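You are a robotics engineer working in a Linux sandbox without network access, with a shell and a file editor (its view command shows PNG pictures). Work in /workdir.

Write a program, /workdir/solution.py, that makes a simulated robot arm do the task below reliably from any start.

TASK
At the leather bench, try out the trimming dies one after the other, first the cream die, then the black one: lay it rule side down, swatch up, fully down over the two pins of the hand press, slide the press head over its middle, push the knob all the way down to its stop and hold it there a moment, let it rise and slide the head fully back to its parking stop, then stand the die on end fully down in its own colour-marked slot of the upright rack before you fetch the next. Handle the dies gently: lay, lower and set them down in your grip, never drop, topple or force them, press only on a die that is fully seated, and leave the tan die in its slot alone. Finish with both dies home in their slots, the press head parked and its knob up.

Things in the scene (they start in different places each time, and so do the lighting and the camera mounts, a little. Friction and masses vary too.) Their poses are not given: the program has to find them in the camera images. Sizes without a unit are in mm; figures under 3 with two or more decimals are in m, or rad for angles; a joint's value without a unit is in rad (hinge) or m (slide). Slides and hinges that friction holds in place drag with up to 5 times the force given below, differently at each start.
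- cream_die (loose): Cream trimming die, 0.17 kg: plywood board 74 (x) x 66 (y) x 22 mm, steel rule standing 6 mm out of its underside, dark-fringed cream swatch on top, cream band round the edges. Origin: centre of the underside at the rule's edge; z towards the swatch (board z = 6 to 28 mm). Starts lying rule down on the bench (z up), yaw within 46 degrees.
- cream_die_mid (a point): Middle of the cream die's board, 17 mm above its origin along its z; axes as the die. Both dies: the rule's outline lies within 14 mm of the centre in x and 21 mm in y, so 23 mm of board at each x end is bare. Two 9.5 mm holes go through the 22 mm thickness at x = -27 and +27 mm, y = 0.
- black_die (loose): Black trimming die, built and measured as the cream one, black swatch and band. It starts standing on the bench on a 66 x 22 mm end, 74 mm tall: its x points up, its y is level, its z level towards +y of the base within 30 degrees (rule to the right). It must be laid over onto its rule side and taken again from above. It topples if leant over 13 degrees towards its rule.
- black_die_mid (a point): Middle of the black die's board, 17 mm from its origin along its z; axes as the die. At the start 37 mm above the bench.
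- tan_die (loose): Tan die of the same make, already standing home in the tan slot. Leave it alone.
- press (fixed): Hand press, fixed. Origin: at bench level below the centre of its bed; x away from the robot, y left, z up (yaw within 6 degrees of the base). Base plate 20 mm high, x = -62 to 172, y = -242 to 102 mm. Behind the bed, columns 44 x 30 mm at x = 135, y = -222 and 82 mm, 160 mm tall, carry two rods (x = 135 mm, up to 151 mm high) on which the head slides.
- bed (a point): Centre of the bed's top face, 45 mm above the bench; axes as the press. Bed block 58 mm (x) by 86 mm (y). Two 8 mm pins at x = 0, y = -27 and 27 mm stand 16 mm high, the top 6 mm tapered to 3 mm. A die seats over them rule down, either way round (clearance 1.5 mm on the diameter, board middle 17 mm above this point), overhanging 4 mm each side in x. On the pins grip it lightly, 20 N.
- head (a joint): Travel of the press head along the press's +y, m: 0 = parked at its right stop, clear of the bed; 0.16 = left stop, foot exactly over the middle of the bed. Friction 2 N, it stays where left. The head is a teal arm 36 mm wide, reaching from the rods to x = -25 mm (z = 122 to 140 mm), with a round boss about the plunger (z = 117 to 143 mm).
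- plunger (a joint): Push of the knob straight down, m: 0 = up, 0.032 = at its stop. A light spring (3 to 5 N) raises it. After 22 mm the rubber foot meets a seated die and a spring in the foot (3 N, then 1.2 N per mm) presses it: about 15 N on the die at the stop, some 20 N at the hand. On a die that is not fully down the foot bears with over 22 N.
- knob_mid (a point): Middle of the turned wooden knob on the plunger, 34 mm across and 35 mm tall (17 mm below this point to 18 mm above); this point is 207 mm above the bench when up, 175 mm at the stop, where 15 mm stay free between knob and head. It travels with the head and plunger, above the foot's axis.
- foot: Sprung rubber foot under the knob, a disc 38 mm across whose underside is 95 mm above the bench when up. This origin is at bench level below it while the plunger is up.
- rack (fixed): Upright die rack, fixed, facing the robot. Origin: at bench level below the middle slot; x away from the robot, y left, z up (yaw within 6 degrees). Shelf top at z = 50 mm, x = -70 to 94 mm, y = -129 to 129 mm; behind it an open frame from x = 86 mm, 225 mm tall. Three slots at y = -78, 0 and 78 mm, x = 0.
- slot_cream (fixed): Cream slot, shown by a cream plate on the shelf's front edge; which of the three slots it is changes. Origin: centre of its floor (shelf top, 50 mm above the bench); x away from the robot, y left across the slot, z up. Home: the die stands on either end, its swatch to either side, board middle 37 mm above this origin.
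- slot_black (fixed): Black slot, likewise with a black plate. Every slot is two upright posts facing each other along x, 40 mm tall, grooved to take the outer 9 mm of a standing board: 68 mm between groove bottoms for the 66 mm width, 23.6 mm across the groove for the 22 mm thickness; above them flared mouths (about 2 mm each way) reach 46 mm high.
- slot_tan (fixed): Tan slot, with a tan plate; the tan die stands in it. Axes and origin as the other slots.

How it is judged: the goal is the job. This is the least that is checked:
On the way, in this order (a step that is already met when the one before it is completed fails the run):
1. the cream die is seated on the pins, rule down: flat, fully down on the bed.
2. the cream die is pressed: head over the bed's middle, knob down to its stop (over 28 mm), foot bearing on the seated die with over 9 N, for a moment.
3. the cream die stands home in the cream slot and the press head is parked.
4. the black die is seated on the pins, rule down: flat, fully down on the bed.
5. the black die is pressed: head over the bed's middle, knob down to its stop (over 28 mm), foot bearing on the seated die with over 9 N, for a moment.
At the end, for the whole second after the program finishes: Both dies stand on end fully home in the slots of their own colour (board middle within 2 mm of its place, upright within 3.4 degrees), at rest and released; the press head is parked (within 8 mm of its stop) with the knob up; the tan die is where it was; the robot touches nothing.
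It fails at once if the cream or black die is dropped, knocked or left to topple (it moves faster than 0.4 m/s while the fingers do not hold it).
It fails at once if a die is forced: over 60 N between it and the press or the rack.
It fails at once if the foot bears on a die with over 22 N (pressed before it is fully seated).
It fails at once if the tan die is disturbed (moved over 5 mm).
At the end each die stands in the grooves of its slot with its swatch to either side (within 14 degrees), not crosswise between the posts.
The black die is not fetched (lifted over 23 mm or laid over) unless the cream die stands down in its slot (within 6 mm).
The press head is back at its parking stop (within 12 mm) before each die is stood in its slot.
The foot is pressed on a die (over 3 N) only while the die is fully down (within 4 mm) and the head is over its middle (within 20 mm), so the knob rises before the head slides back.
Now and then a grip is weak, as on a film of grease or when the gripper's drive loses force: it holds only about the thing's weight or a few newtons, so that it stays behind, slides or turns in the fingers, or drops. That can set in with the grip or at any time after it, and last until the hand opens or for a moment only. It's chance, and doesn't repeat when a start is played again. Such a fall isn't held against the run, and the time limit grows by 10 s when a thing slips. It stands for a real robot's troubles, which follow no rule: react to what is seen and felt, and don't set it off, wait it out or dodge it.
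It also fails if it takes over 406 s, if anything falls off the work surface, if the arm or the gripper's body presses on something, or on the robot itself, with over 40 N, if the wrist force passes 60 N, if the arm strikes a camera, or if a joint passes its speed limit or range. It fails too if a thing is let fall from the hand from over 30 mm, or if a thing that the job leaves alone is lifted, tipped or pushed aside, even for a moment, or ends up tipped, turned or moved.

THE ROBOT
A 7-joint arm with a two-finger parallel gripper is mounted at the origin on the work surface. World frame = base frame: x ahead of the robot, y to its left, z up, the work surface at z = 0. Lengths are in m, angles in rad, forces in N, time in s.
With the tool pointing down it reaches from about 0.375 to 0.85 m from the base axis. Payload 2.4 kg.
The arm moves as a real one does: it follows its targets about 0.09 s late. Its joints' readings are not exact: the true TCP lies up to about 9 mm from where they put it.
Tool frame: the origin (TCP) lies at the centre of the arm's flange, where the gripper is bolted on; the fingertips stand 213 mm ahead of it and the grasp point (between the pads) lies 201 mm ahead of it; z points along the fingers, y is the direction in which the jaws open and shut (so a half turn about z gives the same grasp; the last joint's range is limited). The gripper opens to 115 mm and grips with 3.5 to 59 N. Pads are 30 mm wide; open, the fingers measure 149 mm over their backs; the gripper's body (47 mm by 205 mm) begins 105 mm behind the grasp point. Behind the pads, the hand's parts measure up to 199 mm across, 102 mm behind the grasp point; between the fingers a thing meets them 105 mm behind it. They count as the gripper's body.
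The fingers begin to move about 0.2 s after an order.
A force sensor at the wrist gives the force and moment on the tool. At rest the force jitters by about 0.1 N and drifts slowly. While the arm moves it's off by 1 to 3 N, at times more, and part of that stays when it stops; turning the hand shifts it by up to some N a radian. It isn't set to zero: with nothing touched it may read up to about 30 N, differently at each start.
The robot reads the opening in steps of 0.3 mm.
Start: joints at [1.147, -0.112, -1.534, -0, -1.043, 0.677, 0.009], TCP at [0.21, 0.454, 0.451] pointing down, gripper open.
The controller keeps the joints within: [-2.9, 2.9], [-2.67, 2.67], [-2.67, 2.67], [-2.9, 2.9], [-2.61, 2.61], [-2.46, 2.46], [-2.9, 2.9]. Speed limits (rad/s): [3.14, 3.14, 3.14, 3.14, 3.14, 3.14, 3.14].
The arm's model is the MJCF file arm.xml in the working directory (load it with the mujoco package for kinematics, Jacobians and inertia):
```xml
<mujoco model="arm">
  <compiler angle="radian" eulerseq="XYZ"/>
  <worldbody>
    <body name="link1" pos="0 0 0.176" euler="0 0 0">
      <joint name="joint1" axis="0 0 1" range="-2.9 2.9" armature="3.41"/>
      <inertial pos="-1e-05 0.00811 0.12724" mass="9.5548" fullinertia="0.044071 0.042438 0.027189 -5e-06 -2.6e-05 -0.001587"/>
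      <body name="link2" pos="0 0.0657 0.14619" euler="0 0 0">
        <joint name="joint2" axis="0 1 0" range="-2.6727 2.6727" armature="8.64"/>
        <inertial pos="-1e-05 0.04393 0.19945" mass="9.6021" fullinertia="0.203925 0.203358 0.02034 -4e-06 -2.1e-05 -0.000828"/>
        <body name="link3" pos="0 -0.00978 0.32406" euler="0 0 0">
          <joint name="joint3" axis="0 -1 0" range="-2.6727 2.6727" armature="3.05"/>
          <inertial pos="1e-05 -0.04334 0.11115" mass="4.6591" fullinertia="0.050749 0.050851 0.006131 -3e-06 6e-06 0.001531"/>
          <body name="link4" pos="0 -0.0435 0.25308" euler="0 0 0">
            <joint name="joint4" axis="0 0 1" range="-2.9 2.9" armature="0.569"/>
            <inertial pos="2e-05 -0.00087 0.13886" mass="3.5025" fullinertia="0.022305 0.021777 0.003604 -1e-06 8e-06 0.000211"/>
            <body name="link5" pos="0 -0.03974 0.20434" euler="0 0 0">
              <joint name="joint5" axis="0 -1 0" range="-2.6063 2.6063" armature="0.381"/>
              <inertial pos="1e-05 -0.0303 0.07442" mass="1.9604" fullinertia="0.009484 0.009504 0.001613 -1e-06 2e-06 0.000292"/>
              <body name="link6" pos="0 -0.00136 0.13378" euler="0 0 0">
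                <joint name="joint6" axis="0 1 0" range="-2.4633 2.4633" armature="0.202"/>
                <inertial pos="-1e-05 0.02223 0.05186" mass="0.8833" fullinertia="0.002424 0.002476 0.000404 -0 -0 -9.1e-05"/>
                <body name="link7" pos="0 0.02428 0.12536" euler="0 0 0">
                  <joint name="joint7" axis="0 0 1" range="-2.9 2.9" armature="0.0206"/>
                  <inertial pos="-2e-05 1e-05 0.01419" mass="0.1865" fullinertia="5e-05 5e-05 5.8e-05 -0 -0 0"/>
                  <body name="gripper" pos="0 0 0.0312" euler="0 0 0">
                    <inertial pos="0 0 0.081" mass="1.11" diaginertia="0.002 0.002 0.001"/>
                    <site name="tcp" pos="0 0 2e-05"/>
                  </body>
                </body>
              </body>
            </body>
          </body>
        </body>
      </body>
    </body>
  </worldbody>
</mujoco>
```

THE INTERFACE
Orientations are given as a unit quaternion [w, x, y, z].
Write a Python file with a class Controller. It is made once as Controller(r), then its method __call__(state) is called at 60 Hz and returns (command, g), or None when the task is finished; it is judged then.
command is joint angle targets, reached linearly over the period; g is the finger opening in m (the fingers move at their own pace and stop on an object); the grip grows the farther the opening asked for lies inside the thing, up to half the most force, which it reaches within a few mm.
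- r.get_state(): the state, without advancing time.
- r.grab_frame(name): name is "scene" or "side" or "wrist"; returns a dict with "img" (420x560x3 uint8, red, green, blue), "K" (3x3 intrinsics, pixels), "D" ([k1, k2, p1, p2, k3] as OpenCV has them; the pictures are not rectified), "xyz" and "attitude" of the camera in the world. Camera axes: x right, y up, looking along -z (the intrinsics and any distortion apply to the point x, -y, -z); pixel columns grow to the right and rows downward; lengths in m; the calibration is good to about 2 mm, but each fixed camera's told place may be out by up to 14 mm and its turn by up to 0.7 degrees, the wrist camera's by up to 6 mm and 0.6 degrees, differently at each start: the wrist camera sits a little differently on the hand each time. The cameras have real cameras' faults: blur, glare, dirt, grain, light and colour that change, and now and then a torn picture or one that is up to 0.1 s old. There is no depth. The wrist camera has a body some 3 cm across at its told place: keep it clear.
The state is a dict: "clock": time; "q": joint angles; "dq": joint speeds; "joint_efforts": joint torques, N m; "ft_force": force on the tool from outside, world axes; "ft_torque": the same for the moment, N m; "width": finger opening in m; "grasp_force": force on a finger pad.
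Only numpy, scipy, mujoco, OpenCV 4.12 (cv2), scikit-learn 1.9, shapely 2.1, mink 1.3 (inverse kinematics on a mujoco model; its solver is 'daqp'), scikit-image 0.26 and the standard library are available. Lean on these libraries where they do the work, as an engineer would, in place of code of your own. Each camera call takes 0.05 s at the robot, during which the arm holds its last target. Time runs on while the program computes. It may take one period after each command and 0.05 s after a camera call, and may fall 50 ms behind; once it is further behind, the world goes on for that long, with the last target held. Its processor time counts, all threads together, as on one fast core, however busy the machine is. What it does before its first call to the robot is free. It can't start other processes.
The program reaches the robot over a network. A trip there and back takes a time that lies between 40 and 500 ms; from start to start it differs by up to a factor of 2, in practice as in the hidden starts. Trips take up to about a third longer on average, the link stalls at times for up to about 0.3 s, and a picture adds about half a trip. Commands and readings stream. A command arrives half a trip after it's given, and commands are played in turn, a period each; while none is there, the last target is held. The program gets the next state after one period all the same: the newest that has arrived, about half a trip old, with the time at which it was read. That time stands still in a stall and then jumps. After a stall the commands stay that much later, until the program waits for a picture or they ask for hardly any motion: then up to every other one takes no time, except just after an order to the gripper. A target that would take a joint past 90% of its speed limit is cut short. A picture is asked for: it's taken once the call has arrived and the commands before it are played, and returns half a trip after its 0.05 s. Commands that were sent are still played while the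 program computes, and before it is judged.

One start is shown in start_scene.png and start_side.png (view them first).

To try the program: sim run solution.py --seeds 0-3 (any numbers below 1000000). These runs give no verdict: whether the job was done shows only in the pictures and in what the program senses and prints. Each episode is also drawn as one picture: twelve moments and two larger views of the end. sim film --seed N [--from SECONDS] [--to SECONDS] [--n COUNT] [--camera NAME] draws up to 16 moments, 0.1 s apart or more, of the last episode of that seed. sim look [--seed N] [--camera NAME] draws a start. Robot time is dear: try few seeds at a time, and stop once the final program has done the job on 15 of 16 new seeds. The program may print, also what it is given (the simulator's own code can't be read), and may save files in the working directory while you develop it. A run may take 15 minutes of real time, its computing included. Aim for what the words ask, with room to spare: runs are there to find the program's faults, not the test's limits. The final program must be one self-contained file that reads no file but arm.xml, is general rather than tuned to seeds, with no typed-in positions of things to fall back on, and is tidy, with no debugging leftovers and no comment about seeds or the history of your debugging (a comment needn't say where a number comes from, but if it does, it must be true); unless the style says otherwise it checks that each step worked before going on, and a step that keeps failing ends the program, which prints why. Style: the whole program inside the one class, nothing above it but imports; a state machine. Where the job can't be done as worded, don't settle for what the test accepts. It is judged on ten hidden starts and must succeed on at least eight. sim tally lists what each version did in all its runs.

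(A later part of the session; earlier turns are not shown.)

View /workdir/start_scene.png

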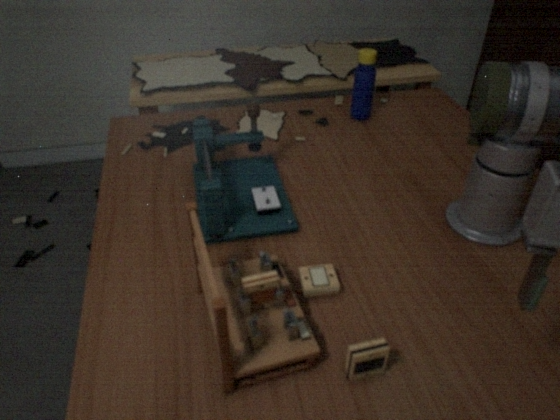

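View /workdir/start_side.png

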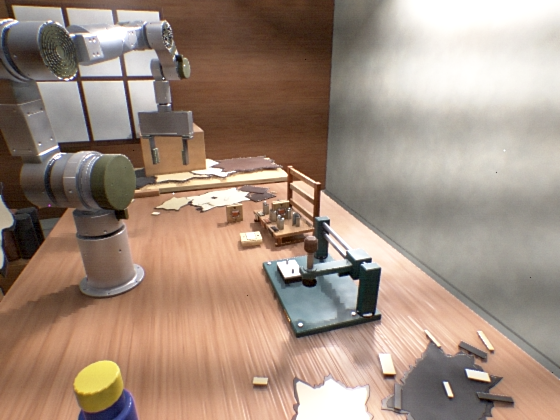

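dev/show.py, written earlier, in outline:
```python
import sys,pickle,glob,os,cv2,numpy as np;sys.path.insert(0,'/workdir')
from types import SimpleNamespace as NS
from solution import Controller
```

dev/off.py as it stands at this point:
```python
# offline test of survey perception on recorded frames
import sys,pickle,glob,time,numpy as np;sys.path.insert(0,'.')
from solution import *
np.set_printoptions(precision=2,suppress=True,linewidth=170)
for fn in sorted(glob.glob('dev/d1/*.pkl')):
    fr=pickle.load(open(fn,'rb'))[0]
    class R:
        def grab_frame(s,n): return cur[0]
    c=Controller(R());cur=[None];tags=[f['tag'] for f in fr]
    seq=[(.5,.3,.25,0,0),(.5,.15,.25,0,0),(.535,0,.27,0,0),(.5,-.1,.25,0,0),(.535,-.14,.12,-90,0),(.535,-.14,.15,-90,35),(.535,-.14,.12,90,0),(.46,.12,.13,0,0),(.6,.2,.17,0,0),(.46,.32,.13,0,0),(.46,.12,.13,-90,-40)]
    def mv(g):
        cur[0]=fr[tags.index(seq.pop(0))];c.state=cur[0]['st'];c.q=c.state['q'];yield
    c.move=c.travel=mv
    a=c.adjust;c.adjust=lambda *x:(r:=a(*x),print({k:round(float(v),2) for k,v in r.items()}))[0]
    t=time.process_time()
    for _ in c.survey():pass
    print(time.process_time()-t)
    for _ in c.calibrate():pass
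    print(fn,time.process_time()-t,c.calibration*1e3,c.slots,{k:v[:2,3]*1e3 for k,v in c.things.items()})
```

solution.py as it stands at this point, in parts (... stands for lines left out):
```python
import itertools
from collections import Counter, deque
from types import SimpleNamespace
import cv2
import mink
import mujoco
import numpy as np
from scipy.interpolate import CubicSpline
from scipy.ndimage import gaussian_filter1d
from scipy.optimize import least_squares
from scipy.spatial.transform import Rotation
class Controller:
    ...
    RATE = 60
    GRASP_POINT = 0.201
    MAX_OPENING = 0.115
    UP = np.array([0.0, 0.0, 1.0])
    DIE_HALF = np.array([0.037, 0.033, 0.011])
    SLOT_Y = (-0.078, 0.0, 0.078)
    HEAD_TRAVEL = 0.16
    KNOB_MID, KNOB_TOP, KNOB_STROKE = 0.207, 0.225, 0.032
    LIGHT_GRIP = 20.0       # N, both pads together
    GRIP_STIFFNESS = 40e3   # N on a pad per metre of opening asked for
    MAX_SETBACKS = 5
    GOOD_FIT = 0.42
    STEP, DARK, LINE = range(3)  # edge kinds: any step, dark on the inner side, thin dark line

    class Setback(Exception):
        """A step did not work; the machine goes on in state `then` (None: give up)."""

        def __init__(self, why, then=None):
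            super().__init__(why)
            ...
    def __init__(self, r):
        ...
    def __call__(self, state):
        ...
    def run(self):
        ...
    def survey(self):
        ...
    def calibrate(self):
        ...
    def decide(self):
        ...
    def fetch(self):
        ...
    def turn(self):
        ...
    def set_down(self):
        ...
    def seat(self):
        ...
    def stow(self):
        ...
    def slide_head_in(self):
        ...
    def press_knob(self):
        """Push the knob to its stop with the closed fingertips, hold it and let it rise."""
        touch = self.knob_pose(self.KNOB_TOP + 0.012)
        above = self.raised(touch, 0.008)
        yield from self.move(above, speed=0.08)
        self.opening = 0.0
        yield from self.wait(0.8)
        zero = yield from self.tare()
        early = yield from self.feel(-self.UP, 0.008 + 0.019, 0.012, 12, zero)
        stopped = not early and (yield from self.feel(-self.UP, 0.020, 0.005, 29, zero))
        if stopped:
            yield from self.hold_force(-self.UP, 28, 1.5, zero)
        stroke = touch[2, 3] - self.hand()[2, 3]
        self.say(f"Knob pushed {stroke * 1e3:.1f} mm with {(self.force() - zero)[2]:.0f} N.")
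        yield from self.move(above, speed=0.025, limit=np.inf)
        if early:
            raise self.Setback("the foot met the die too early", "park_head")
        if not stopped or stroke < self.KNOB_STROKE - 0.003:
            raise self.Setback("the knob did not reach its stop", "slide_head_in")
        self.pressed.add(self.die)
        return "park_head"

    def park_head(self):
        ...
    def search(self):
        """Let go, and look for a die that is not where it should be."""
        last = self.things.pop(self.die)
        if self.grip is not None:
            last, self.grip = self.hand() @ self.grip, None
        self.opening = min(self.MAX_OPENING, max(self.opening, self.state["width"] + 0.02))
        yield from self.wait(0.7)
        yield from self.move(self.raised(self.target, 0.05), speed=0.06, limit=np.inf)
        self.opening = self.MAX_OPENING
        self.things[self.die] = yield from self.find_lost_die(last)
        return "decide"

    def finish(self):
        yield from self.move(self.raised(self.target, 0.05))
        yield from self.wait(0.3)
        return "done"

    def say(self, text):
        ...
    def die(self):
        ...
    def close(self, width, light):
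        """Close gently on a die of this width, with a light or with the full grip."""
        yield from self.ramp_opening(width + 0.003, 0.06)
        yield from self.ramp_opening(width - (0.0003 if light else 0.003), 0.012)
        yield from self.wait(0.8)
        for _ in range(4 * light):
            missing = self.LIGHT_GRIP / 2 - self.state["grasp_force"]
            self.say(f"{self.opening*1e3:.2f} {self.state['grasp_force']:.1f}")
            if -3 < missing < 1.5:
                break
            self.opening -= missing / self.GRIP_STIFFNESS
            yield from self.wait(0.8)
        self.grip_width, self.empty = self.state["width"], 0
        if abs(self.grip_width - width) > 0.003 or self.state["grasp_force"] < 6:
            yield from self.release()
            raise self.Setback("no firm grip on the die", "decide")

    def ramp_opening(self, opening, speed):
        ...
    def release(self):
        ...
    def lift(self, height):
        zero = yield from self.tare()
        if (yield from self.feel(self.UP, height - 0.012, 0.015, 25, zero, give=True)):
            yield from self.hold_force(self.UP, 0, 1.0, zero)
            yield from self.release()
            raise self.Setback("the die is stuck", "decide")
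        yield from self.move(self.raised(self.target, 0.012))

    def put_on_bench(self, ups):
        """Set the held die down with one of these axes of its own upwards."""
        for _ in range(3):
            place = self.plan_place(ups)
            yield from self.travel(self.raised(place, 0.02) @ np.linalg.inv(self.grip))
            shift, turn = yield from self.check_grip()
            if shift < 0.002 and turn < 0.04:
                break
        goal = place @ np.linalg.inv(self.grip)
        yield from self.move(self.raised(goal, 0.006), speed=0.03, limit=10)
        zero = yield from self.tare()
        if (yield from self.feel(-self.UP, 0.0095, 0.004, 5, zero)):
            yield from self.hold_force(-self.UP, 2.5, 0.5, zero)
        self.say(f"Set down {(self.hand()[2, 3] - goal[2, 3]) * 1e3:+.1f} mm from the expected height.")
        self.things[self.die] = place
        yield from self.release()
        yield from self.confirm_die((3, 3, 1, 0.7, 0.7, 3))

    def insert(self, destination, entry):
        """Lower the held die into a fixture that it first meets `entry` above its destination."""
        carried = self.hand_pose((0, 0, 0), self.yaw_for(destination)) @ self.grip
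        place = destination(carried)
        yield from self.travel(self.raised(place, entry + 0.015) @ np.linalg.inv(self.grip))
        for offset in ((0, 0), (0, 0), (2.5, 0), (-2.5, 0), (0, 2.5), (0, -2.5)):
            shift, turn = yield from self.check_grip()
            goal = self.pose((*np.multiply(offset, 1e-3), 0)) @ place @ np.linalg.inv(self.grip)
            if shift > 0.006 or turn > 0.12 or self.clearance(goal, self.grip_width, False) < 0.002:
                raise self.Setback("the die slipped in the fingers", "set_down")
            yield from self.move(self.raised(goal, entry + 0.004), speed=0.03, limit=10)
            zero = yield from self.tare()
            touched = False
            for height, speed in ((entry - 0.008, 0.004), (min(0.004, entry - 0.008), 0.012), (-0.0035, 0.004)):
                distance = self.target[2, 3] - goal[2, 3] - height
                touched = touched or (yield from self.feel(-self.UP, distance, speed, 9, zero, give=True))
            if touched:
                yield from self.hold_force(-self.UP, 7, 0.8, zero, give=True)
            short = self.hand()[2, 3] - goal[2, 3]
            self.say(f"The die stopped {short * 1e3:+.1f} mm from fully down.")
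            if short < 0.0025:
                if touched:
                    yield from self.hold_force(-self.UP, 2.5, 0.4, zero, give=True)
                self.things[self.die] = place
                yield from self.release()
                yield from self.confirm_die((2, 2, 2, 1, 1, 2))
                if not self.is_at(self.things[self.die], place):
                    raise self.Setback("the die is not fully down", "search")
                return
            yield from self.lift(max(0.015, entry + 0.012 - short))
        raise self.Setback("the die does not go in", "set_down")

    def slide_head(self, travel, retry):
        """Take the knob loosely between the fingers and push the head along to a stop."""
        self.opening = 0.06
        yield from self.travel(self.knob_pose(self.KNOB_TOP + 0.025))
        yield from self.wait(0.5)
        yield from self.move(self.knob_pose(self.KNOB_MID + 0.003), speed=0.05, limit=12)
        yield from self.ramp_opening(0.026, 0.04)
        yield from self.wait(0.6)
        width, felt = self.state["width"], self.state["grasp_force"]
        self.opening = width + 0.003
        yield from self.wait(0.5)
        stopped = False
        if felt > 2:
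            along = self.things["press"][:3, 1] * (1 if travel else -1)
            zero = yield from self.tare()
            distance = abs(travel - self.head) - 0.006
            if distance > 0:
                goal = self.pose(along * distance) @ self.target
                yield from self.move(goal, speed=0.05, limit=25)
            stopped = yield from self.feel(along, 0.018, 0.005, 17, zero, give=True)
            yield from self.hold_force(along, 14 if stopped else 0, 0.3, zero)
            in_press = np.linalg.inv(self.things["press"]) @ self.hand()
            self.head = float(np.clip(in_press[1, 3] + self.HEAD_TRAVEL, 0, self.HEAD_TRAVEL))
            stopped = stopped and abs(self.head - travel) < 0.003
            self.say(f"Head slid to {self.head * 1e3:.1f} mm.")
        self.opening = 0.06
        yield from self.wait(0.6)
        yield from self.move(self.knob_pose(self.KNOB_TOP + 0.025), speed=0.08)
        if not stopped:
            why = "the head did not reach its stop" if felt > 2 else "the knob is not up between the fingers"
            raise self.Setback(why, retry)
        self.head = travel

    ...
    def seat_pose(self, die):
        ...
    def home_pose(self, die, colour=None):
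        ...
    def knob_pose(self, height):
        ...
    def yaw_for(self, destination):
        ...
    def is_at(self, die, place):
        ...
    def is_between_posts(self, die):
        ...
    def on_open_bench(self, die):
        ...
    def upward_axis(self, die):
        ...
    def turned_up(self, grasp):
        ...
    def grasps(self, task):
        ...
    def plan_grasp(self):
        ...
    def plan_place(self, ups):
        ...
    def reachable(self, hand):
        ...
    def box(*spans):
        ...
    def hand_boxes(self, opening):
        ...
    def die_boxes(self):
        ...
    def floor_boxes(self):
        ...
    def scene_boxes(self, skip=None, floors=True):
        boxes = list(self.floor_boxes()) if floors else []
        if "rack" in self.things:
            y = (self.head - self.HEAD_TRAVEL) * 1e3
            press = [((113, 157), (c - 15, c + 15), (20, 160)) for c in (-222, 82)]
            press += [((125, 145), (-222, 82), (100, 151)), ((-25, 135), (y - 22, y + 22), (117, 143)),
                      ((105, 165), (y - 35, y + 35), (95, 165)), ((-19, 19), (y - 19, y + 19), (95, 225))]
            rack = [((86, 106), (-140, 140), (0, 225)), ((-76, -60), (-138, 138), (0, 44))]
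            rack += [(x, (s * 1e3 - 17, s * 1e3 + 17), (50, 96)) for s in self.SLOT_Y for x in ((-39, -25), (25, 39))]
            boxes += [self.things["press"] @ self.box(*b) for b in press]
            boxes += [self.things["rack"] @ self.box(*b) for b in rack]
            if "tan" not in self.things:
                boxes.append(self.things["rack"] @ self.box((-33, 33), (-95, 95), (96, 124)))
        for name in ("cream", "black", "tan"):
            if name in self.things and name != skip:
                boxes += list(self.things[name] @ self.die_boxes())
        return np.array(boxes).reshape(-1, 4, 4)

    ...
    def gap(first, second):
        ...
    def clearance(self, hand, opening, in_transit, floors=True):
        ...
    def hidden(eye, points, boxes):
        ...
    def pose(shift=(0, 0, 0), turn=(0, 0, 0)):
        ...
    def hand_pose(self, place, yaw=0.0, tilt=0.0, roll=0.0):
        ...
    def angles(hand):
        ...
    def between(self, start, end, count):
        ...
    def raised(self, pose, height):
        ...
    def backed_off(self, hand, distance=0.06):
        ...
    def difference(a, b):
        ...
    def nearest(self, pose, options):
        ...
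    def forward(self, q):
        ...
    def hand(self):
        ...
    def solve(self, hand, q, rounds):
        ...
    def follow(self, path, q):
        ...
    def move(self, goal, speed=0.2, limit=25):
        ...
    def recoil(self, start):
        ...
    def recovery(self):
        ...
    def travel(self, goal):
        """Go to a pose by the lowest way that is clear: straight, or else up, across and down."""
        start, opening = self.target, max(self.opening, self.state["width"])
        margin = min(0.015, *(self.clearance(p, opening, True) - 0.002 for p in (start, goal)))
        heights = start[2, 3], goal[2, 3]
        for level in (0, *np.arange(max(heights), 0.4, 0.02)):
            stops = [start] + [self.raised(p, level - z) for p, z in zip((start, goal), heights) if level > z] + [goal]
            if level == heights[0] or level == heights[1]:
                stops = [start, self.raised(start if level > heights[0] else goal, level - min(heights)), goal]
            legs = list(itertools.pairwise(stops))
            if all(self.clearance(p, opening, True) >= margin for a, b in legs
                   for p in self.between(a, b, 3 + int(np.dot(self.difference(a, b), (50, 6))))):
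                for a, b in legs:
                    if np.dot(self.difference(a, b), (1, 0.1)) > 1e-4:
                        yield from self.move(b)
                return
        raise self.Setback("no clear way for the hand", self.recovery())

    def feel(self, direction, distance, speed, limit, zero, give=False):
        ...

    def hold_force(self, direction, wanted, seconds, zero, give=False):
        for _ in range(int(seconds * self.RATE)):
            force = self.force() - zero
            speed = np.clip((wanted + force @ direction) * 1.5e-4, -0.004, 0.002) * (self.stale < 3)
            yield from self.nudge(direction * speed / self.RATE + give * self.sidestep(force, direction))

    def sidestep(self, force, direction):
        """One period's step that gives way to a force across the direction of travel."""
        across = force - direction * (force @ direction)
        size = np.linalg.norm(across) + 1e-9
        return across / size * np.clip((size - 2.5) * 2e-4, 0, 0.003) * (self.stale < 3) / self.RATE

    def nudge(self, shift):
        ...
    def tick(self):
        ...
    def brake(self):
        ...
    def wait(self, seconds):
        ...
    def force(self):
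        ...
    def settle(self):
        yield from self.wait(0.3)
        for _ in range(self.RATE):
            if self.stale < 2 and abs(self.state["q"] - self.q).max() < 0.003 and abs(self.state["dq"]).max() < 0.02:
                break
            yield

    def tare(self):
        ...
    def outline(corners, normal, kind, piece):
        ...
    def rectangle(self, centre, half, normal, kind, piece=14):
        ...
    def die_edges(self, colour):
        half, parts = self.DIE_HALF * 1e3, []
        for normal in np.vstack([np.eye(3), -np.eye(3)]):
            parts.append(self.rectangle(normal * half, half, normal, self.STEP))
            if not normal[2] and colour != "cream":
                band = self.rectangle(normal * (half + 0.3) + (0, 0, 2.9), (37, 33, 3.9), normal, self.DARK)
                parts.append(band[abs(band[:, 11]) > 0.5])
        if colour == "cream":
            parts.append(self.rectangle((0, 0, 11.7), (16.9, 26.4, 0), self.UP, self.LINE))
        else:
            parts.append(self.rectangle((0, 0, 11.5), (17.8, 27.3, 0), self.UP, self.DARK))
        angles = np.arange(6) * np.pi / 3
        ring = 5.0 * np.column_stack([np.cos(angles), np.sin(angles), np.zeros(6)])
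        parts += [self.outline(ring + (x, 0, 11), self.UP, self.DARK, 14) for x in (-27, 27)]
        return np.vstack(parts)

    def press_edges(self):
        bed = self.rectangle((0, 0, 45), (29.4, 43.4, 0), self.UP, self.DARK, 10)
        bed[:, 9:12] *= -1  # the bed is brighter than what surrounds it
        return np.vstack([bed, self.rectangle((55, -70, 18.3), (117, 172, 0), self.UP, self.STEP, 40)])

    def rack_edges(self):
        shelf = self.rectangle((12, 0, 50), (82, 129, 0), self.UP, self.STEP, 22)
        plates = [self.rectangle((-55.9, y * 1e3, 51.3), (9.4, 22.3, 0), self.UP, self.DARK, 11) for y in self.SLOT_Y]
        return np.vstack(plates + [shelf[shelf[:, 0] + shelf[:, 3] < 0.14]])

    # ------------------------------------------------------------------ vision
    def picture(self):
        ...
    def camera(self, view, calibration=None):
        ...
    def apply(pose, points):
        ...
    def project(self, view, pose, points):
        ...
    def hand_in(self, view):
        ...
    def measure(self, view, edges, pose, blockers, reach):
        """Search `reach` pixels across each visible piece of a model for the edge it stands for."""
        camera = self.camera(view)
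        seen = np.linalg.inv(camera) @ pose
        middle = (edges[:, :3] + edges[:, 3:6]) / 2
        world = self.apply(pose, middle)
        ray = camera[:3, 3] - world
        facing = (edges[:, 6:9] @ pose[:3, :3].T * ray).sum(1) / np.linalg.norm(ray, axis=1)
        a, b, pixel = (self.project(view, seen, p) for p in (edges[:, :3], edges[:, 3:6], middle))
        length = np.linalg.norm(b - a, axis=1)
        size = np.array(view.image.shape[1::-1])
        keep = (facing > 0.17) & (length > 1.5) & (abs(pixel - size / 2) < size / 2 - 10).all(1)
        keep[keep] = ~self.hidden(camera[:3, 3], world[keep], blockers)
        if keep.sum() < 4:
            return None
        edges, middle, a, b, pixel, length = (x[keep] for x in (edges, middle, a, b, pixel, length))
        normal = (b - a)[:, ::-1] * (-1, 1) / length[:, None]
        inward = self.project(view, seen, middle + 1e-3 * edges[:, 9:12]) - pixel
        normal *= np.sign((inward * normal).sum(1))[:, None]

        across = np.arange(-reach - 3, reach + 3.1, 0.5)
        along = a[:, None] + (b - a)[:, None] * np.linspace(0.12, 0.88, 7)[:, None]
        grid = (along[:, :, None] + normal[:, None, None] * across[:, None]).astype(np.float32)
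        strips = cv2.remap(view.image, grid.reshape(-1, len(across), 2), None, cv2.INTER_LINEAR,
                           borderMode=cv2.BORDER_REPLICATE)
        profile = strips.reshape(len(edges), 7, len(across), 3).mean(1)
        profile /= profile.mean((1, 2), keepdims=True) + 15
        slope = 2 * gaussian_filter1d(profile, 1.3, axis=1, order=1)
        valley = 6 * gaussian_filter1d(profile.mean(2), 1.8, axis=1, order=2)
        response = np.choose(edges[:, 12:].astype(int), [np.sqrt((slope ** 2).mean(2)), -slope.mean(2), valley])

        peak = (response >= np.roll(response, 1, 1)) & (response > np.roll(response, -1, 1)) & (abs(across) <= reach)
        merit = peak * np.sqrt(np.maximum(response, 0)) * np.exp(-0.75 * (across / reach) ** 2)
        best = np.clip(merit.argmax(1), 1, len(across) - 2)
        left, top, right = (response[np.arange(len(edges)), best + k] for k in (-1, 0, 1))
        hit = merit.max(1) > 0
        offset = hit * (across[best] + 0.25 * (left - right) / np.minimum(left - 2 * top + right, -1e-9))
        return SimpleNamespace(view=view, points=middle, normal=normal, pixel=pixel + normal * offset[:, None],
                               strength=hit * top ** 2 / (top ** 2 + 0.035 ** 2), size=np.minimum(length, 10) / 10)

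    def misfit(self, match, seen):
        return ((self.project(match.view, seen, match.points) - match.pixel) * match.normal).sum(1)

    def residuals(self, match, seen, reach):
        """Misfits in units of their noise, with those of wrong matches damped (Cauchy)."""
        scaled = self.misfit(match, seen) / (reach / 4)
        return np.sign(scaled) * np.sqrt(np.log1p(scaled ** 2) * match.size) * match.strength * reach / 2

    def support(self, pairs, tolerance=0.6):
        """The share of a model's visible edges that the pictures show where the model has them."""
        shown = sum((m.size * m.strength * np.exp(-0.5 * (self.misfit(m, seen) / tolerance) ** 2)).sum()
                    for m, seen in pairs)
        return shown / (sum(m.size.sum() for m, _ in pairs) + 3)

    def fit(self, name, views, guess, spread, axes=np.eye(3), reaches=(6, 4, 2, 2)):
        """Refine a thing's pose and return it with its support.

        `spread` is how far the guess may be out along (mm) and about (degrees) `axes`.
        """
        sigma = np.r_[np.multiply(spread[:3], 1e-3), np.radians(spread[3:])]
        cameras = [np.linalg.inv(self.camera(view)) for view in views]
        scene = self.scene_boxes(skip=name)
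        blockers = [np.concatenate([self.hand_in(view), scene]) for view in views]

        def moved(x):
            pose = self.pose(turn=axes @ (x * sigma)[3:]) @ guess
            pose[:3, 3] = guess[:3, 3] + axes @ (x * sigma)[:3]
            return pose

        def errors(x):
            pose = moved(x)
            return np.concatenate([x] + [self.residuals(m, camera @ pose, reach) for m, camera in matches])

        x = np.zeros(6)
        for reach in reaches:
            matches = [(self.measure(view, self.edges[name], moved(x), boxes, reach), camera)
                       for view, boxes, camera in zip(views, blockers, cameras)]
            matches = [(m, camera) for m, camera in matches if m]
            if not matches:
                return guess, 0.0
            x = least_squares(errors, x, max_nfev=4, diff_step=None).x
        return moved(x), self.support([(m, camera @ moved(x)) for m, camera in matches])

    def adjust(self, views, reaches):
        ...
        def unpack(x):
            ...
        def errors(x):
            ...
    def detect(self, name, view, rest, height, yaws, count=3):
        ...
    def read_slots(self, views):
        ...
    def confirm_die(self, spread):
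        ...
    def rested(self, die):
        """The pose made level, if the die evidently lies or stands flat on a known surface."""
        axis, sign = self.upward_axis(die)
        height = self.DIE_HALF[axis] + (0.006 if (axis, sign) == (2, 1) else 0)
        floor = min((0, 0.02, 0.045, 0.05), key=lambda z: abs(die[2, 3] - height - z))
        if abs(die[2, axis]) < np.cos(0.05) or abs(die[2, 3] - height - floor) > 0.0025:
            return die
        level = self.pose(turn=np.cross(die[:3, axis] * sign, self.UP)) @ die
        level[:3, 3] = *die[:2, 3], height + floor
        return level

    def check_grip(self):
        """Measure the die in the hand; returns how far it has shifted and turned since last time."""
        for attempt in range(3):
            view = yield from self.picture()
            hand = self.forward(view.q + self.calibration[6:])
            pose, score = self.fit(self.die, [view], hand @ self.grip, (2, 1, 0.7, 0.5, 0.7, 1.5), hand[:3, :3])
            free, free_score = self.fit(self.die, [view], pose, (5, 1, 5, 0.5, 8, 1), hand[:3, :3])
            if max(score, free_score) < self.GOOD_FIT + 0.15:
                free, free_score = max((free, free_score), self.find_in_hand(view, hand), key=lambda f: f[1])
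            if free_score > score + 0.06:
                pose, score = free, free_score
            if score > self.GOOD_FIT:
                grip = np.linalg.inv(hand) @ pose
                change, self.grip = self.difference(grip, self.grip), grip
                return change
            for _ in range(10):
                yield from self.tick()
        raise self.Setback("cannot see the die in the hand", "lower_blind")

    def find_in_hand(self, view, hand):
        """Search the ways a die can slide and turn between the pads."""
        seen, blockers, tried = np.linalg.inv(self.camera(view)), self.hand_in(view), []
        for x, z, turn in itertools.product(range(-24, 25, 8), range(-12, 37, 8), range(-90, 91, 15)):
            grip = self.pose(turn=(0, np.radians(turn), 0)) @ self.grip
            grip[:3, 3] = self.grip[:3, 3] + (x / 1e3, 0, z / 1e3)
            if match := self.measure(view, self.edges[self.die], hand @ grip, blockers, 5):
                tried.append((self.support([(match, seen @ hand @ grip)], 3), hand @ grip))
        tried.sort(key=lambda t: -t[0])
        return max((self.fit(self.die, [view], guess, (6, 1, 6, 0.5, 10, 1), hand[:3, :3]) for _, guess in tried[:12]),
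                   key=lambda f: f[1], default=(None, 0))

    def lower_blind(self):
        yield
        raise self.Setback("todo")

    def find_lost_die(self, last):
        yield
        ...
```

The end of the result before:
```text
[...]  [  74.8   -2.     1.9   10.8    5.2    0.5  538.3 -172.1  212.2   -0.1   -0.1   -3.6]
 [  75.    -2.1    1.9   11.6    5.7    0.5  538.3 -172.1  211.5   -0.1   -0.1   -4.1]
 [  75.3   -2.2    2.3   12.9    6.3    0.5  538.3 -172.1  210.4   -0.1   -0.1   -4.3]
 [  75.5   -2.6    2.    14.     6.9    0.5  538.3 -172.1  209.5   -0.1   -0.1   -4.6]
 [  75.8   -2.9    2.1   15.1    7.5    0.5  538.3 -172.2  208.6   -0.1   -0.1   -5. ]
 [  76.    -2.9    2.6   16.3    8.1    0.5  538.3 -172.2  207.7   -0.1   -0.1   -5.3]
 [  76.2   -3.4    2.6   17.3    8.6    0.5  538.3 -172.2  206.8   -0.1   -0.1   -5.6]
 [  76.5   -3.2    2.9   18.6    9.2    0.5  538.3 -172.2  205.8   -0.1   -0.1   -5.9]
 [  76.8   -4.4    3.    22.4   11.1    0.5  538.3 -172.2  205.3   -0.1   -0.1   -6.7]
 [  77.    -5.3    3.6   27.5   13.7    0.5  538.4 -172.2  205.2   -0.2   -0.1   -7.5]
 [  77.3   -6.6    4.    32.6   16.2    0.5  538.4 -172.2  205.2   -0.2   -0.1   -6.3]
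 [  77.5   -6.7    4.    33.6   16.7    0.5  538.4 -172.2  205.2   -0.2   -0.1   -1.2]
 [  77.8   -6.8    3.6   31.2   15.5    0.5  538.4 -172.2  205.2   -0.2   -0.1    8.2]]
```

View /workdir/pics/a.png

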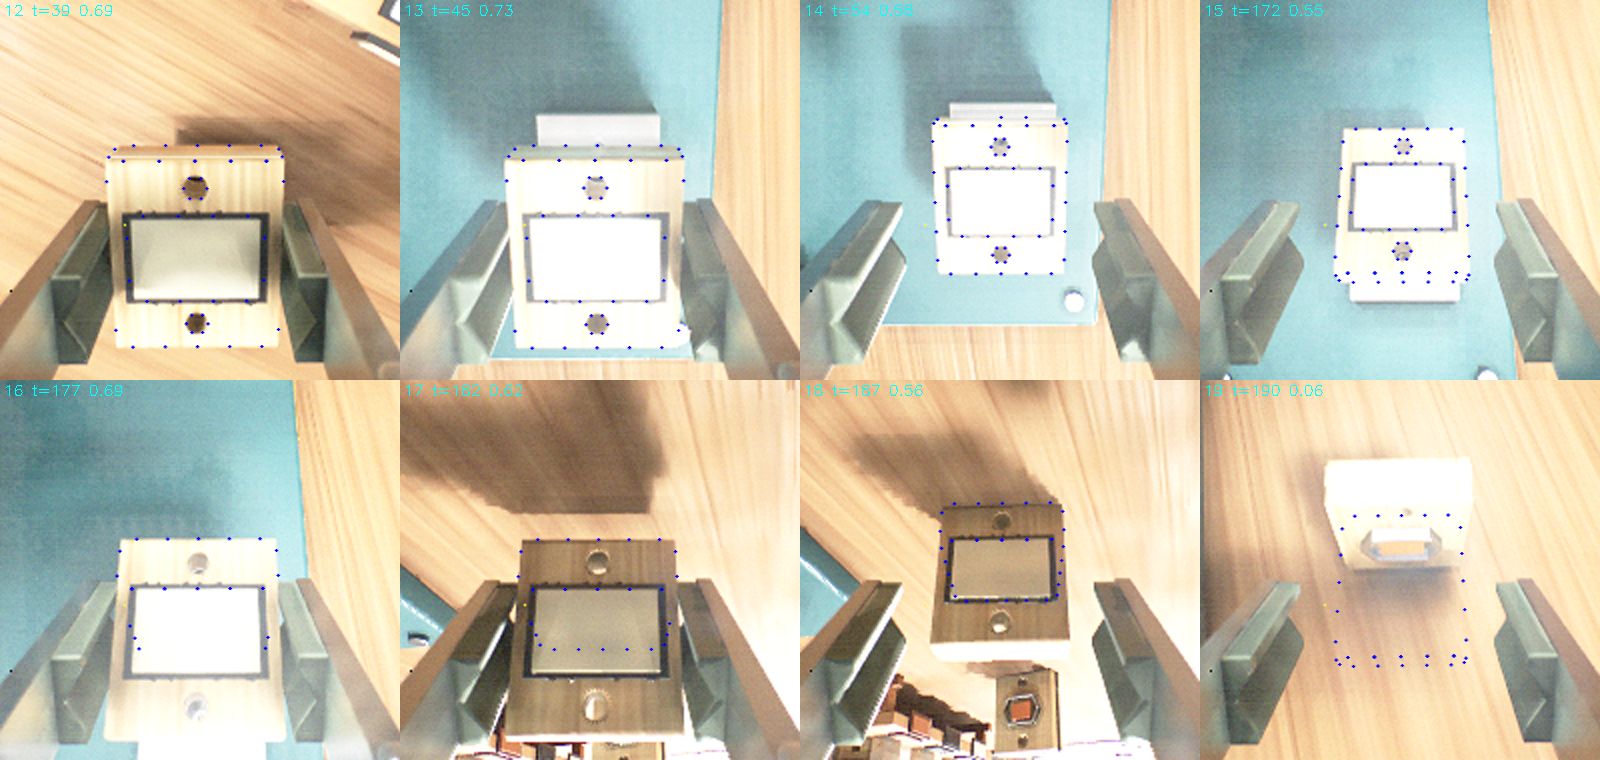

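```bash
cd /workdir; python - <<'E'
s=open('solution.py').read()
def rep(a,b,n=1):
    global s
    assert s.count(a)>=1,a
    s=s.replace(a,b)
def block(a,b,new):
    global s
    i=s.index(a);j=s.index(b,i) if b else len(s);s=s[:i]+new+s[j:]
rep('''            self.say(f"{self.opening*1e3:.2f} {self.state['grasp_force']:.1f}")\n''','')
rep("(0.0003 if light else 0.003)","(0.00025 if light else 0.003)")
rep("    STEP, DARK, LINE = range(3)  # edge kinds: any step, dark on the inner side, thin dark line","    STEP, DARK, BRIGHT = 0, -1, 1  # edge kinds: any step, or darker or brighter on the inner side")
block('        if colour == "cream":\n            parts.append','    def rack_edges','''        parts.append(self.rectangle((0, 0, 11.4), (18, 27.4, 0), self.UP, self.DARK))
        if colour == "cream":
            parts.append(self.rectangle((0, 0, 11.9), (15.6, 25, 0), self.UP, self.BRIGHT))
        angles = np.arange(6) * np.pi / 3
        ring = 5.2 * np.column_stack([np.cos(angles), np.sin(angles), np.zeros(6)])
        parts += [self.outline(ring + (x, 0, 11), self.UP, self.STEP, 14) for x in (-27, 27)]
        rule = [(0, 21, -17), (14, 12, -17), (14, -12, -17), (0, -21, -17), (-14, -12, -17), (-14, 12, -17)]
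        return np.vstack(parts + [self.outline(rule, -self.UP, self.STEP, 9)])

    def press_edges(self):
        return np.vstack([self.rectangle((0, 0, 45), (29.4, 43.4, 0), self.UP, self.BRIGHT, 10),
                          self.rectangle((55, -70, 18.3), (117, 172, 0), self.UP, self.STEP, 40)])

''')
block('        valley = 6 *','\n        peak =','''        rise, kind = slope.mean(2), edges[:, 12:]
        response = np.where(kind == self.STEP, np.sqrt((slope ** 2).mean(2)), kind * rise)
''')
block('        left, top, right =','    def support','''        rows = np.arange(len(edges))
        left, top, right = (response[rows, best + k] for k in (-1, 0, 1))
        hit = merit.max(1) > 0
        offset = hit * (across[best] + 0.25 * (left - right) / np.minimum(left - 2 * top + right, -1e-9))
        return SimpleNamespace(view=view, points=middle, normal=normal, pixel=pixel + normal * offset[:, None],
                               strength=hit * top ** 2 / (top ** 2 + 0.025 ** 2), size=np.minimum(length, 10) / 10,
                               rise=np.tanh(rise[rows, best] / 0.04))

    def misfit(self, match, seen, bloom):
        """Pixels between model and picture, given that bright areas spread by `bloom` pixels."""
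        return ((self.project(match.view, seen, match.points) - match.pixel) * match.normal).sum(1) - bloom * match.rise

    def residuals(self, match, seen, reach, bloom=0.0):
        """Misfits in units of their noise, with those of wrong matches damped (Cauchy)."""
        scaled = self.misfit(match, seen, bloom) / (reach / 4)
        return np.sign(scaled) * np.sqrt(np.log1p(scaled ** 2) * match.size) * match.strength * reach / 2

''')
block('    def support','    def fit','''    def support(self, pairs, tolerance=0.65, bloom=0.0):
        """The share of a model's visible edges that the pictures show; few edges count for less."""
        shown = sum((m.size * m.strength * np.exp(-0.5 * (self.misfit(m, seen, bloom) / tolerance) ** 2)).sum()
                    for m, seen in pairs)
        return shown / (sum(m.size.sum() for m, _ in pairs) + 6)

''')
rep("np.radians(spread[3:])]","np.radians(spread[3:]), 0.3]")
rep("axes @ (x * sigma)[3:])","axes @ (x * sigma)[3:6])")
rep("self.residuals(m, camera @ pose, reach) for m, camera in matches])","self.residuals(m, camera @ pose, reach, x[6] * sigma[6])\n                                         for m, camera in matches])")
rep("x = np.zeros(6)\n","x = np.zeros(7)\n")
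rep(", diff_step=None","")
rep("for m, camera in matches])\n\n    def adjust","for m, camera in matches], bloom=x[6] * sigma[6])\n\n    def adjust")
rep("            press += [((125","            press += [((-4, 4), (c - 4, c + 4), (45, 61)) for c in (-27, 27)]\n            press += [((125")
rep("0.020, 0.005, 29, zero","0.028, 0.007, 27, zero")
rep("self.hold_force(-self.UP, 28, 1.5, zero)","self.hold_force(-self.UP, 28, 1.2, zero)")
rep("self.feel(along, 0.018, 0.005, 17","self.feel(along, 0.028, 0.008, 17")
rep("abs(travel - self.head) - 0.006","abs(travel - self.head) - 0.002")
rep("            yield from self.hold_force(along, 14 if stopped else 0, 0.3, zero)\n","            yield from self.wait(0.3)\n")
rep('''            self.say(f"Head slid to {self.head * 1e3:.1f} mm.")\n''','''            self.say(f"Head slid to {self.head * 1e3:.1f} mm.")\n            yield from self.relax()\n''')
rep('''            yield from self.hold_force(self.UP, 0, 1.0, zero)\n''','''            yield from self.relax()\n''')
rep('''                if touched:
                    yield from self.hold_force(-self.UP, 2.5, 0.4, zero, give=True)
''','''                yield from self.relax()
''')
rep("(-0.0035, 0.004)):","(-0.004, 0.004)):")
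rep('''            if touched:
                yield from self.hold_force(-self.UP, 7, 0.8, zero, give=True)
            short''','''            yield from self.hold_force(-self.UP, 8, 1.0, zero, give=True) if touched else self.wait(0.5)
            short''')
rep("self.confirm_die((2, 2, 2, 1, 1, 2))","self.confirm_die((2, 2, 1, 1, 1, 2))")
rep("(wanted + force @ direction) * 1.5e-4","(wanted + force @ direction) * 2.5e-4")
rep("(size - 2.5) * 2e-4","(size - 2.5) * 4e-4")
rep("    def sidestep(",'''    def relax(self):
        """Take the strain off a contact by asking for the place where the hand is."""
        shift = self.hand()[:3, 3] - self.target[:3, 3]
        for _ in range(12):
            yield from self.nudge(shift / 12)
        yield from self.wait(0.1)

    def sidestep(''')
block('    def put_on_bench','    def insert','''    def put_on_bench(self, ups):
        """Set the held die down with one of these axes of its own upwards."""
        place = self.plan_place(ups)
        yield from self.travel(self.raised(place, 0.02) @ np.linalg.inv(self.grip))
        shift, turn = yield from self.check_grip()
        if shift > 0.004 or turn > 0.09:
            raise self.Setback("the die slipped in the fingers", "set_down")
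        goal = place @ np.linalg.inv(self.grip)
        yield from self.move(self.raised(goal, 0.018))
        zero = yield from self.tare()
        for distance, speed in ((0.014, 0.014), (0.008, 0.005)):
            if (yield from self.feel(-self.UP, distance, speed, 4.5, zero)):
                break
        yield from self.wait(0.3)
        yield from self.relax()
        short = self.hand()[2, 3] - goal[2, 3]
        self.say(f"The die met the bench {short * 1e3:+.1f} mm from the expected height.")
        if abs(short) > 0.003:
            yield from self.check_grip()
            die = self.hand() @ self.grip
            if self.difference(die, place)[1] > 0.09 or die[2, 3] - place[2, 3] > 0.004:
                yield from self.lift(0.02)
                raise self.Setback("the die is not flat on the bench", "set_down")
        self.things[self.die] = place
        yield from self.release()
        yield from self.confirm_die((3, 3, 1, 0.7, 0.7, 3))

''')
block("            stops = [start] + [self","            legs =","""            corners = [self.raised(p, level - p[2, 3]) for p in (start, goal) if level]
            stops = [start, *corners, goal]
""")
rep("        heights = start[2, 3], goal[2, 3]\n","")
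rep("np.arange(max(heights), 0.4, 0.02)","np.arange(max(start[2, 3], goal[2, 3]), 0.4, 0.02)")
rep("abs(die[2, 3] - height - floor) > 0.0025","abs(die[2, 3] - height - floor) > 0.003")
block('        last = self.things.pop','    def finish','''        guesses = [self.things.pop(self.die)]
        if self.grip is not None:
            guesses.append(self.hand() @ self.grip)
            self.grip = None
        self.opening = min(self.MAX_OPENING, max(self.opening, self.state["width"] + 0.016))
        yield from self.wait(0.7)
        if self.target[2, 3] < 0.2:
            yield from self.move(self.backed_off(self.target), speed=0.07, limit=np.inf)
        self.things[self.die] = guesses[0]
        self.opening = self.MAX_OPENING
        self.things[self.die] = yield from self.find_lost_die(guesses)
        return "decide"

''')
block('        for attempt in range(3):\n            view = yield from self.picture()\n            hand','    def find_in_hand','''        for _ in range(2):
            view = yield from self.picture()
            hand = self.forward(view.q + self.calibration[6:])
            pose, score = self.fit(self.die, [view], hand @ self.grip, (2, 1, 0.7, 0.5, 0.7, 1.5), hand[:3, :3])
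            slid = self.fit(self.die, [view], pose, (5, 1, 5, 0.5, 8, 1), hand[:3, :3], (8, 5, 3, 2))
            if max(score, slid[1]) < self.GOOD_FIT + 0.1:
                slid = max(slid, self.find_in_hand(view, hand), key=lambda f: f[1])
            if slid[1] > score + 0.05 + self.difference(slid[0], pose)[0] * 3:
                pose, score = slid
            if score > self.GOOD_FIT:
                grip = np.linalg.inv(hand) @ pose
                change, self.grip = self.difference(grip, self.grip), grip
                return change
            for _ in range(10):
                yield from self.tick()
        self.say("The die is hard to see in the hand; going on by feel.")
        return 0.0, 0.0

''')
block('    def lower_blind',None,'''    def look_down_on(self, x, y):
        """A picture from as low over a place as is safe with a stray die about."""
        radius = np.hypot(x, y)
        x, y = np.multiply((x, y), np.clip(radius, 0.39, 0.7) / radius)
        for height in np.arange(0.17, 0.3, 0.02):
            hand = self.hand_pose((x, y, height))
            if self.clearance(hand, self.MAX_OPENING, False) > 0.04:
                break
        yield from self.travel(hand)
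        return (yield from self.picture())

    def die_candidates(self, view):
        """Poses that the current die may have come to rest in, any way up on any surface."""
        floors = self.floor_boxes()
        for turn, middle, top in (((0, 0, 0), 0.017, 0.028), ((np.pi, 0, 0), 0.011, 0.022),
                                  ((0, -np.pi / 2, 0), 0.037, 0.074), ((np.pi / 2, 0, 0), 0.033, 0.066)):
            for level, floor in ((0, floors[0]), (0.02, floors[1]), (0.05, floors[2]), (0.05, floors[3]), (0.096, floors[3])):
                if level and np.linalg.norm(floor[:2, 3] - self.camera(view)[:2, 3]) > 0.3:
                    continue
                rest = self.pose((0, 0, level + middle), turn)
                for pose in self.detect(self.die, view, rest, level + top, range(0, 180, 9), 3 if level else 4):
                    over = abs(np.linalg.solve(floor, pose[:, 3])[:2]) - 1 < 0.025 / np.linalg.norm(floor[:3, :2], axis=0)
                    if over.all():
                        yield pose
                        if top > 0.05:
                            yield pose @ self.pose(turn=np.pi * pose[2, :3])

    def best_fits(self, views, guesses, count):
        """The best distinct fits of the current die that are not one of the other dies."""
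        others = [self.things[name][:3, 3] for name in ("cream", "black", "tan") if name != self.die]
        fits = [self.fit(self.die, views, guess, (8, 8, 6, 6, 6, 8), reaches=(7, 4, 2)) for guess in guesses
                if np.linalg.norm(others - guess[:3, 3], axis=1).min() > 0.03]
        best = []
        for pose, score in sorted(fits, key=lambda f: -f[1]):
            sunk = self.gap(pose @ self.die_boxes(), self.floor_boxes()) < -0.005
            if not sunk and all(np.dot(self.difference(pose, other), (1, 0.05)) > 0.008 for other, _ in best):
                best.append((pose, score))
        return best[:count]

    def find_lost_die(self, guesses):
        """Look where the die was last known and then farther afield; two views must agree."""
        x, y = guesses[-1][:2, 3]
        for dx, dy in ((-0.03, 0), (-0.03, 0.13), (-0.03, -0.13), (-0.13, 0), (0.08, 0)):
            first = yield from self.look_down_on(x + dx, y + dy)
            fits = self.best_fits([first], guesses, 1)
            if not fits or fits[0][1] < self.GOOD_FIT + 0.2:
                fits = self.best_fits([first], guesses + list(self.die_candidates(first)), 6)
            if not fits or fits[0][1] < self.GOOD_FIT - 0.15:
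                continue
            u, v = fits[0][0][:2, 3]
            views = [first, (yield from self.look_down_on(u - 0.02, v + np.copysign(0.05, v - y - dy)))]
            fits = self.best_fits(views, [pose for pose, _ in fits], 2)
            if fits and fits[0][1] < self.GOOD_FIT + 0.15:
                leaning = [self.raised(pose, 0.008) @ self.pose(turn=angle * axis) for pose, _ in fits
                           for axis in np.eye(3) for angle in (-0.6, -0.3, 0.3, 0.6)]
                fits = self.best_fits(views, [pose for pose, _ in fits] + leaning, 1)
            if fits and fits[0][1] > self.GOOD_FIT:
                return self.rested(self.fit(self.die, views, fits[0][0], (3, 3, 3, 3, 3, 3), reaches=(3, 2))[0])
        raise self.Setback(f"cannot find the {self.die} die")
''')
open('solution.py','w').write(s)
E
cat > dev/refit.py <<'E'
import sys;sys.path.insert(0,'dev')
from show import *
D,c,V=load(sys.argv[1])
for i in eval(sys.argv[2]):
    v=V[i];f=[f for f in D['F'] if f[1]==[i]][0];c.things=v.things;c.head=v.head;c.to_do=[f[0]]
    p,s=c.fit(f[0],[v],f[2],(2,2,2,1,1,2));print(i,round(f[4],2),'->',round(s,2),(p-f[2])[:3,3]*1e3,np.degrees(c.difference(p,f[2])[1]).round(1),end=' ')
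    if v.grip is not None:
        c.grip=v.grip;h=c.forward(v.q+c.calibration[6:]);q,s=c.find_in_hand(v,h);print('wide',round(s,2),np.round(c.difference(q,p),3),end='')
    print()
E
export OMP_NUM_THREADS=1 OPENBLAS_NUM_THREADS=1; python dev/refit.py last 'range(11,19)'; python dev/off.py
```

```text
11 0.63 -> 0.67 [0.41 0.1  1.4 ] 0.3 
12 0.68 -> 0.73 [0.45 0.11 0.88] 0.2 wide 0.73 [0. 0.]
13 0.73 -> 0.75 [-0.61  0.03  0.61] 0.3 wide 0.75 [0. 0.]
14 0.58 -> 0.67 [ 0.42 -0.7   2.09] 0.5 
15 0.55 -> 0.63 [0.01 0.67 1.85] 0.2 
16 0.53 -> 0.62 [-0.45 -0.05  1.75] 0.2 wide 0.63 [0.   0.01]
17 0.6 -> 0.45 [ 1.13  1.42 -0.06] 0.7 wide 0.61 [0.03 0.27]
18 0.56 -> 0.62 [-0.75 -1.3  -0.02] 0.9 
{'press': 0.77, 'rack': 0.78, 'cream': 0.8, 'black': 0.6}
2.442911628
{'press': 0.81, 'rack': 0.76, 'cream': 0.77, 'black': 0.71}
dev/d1/0.pkl 3.2849137710000003 [-2.92 -3.41  1.68  2.13  7.27  1.55 -0.27 -8.85  1.66 -3.15  3.33 -0.89 -0.95] {'black': 0.0, 'tan': -0.078, 'cream': 0.078} {'press': array([ 538.18, -171.83]), 'rack': array([625.62, 213.29]), 'cream': array([450.69, 327.36]), 'black': array([433.75, 134.64]), 'tan': array([628.4 , 134.95])}
{'press': 0.83, 'rack': 0.82, 'cream': 0.82, 'black': 0.68}
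2.559513489
{'press': 0.89, 'rack': 0.81, 'cream': 0.83, 'black': 0.78}
dev/d1/1_849.pkl 3.3865941629999994 [-1.75  4.43 -0.51 -0.19  0.05 -5.18 -0.38 -7.84  3.39 -3.31  2.14 -1.94 -3.83] {'black': 0.078, 'tan': 0.0, 'cream': -0.078} {'press': array([ 543.88, -150.65]), 'rack': array([603.53, 192.31]), 'cream': array([474.94,  81.43]), 'black': array([451.27, 335.84]), 'tan': array([603.15, 192.15])}
{'press': 0.85, 'rack': 0.73, 'cream': 0.75, 'black': 0.7}
2.4023055630000005
{'press': 0.87, 'rack': 0.67, 'cream': 0.82, 'black': 0.79}
dev/d1/2_34.pkl 3.2044399390000002 [-2.34 -1.23  4.74  3.39  2.82  0.37 -0.24 -7.4   3.49 -3.21 -0.19 -4.18 -0.7 ] {'black': 0.078, 'tan': 0.0, 'cream': -0.078} {'press': array([ 535.32, -169.05]), 'rack': array([631.25, 201.84]), 'cream': array([436.63,  88.74]), 'black': array([464.57, 280.94]), 'tan': array([630.85, 201.58])}
{'press': 0.88, 'rack': 0.73, 'cream': 0.83, 'black': 0.58}
2.5349050149999997
{'press': 0.89, 'rack': 0.71, 'cream': 0.88, 'black': 0.74}
dev/d1/3_926.pkl 3.376899816 [-0.21  2.57 -3.39  3.54  0.95  1.53 -0.05 -8.61  2.68 -3.18  1.8  -2.39  0.32] {'black': 0.078, 'tan': 0.0, 'cream': -0.078} {'press': array([ 547.74, -162.45]), 'rack': array([619.69, 192.01]), 'cream': array([477.91, 117.46]), 'black': array([458.83, 309.7 ]), 'tan': array([619.42, 191.82])}
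```

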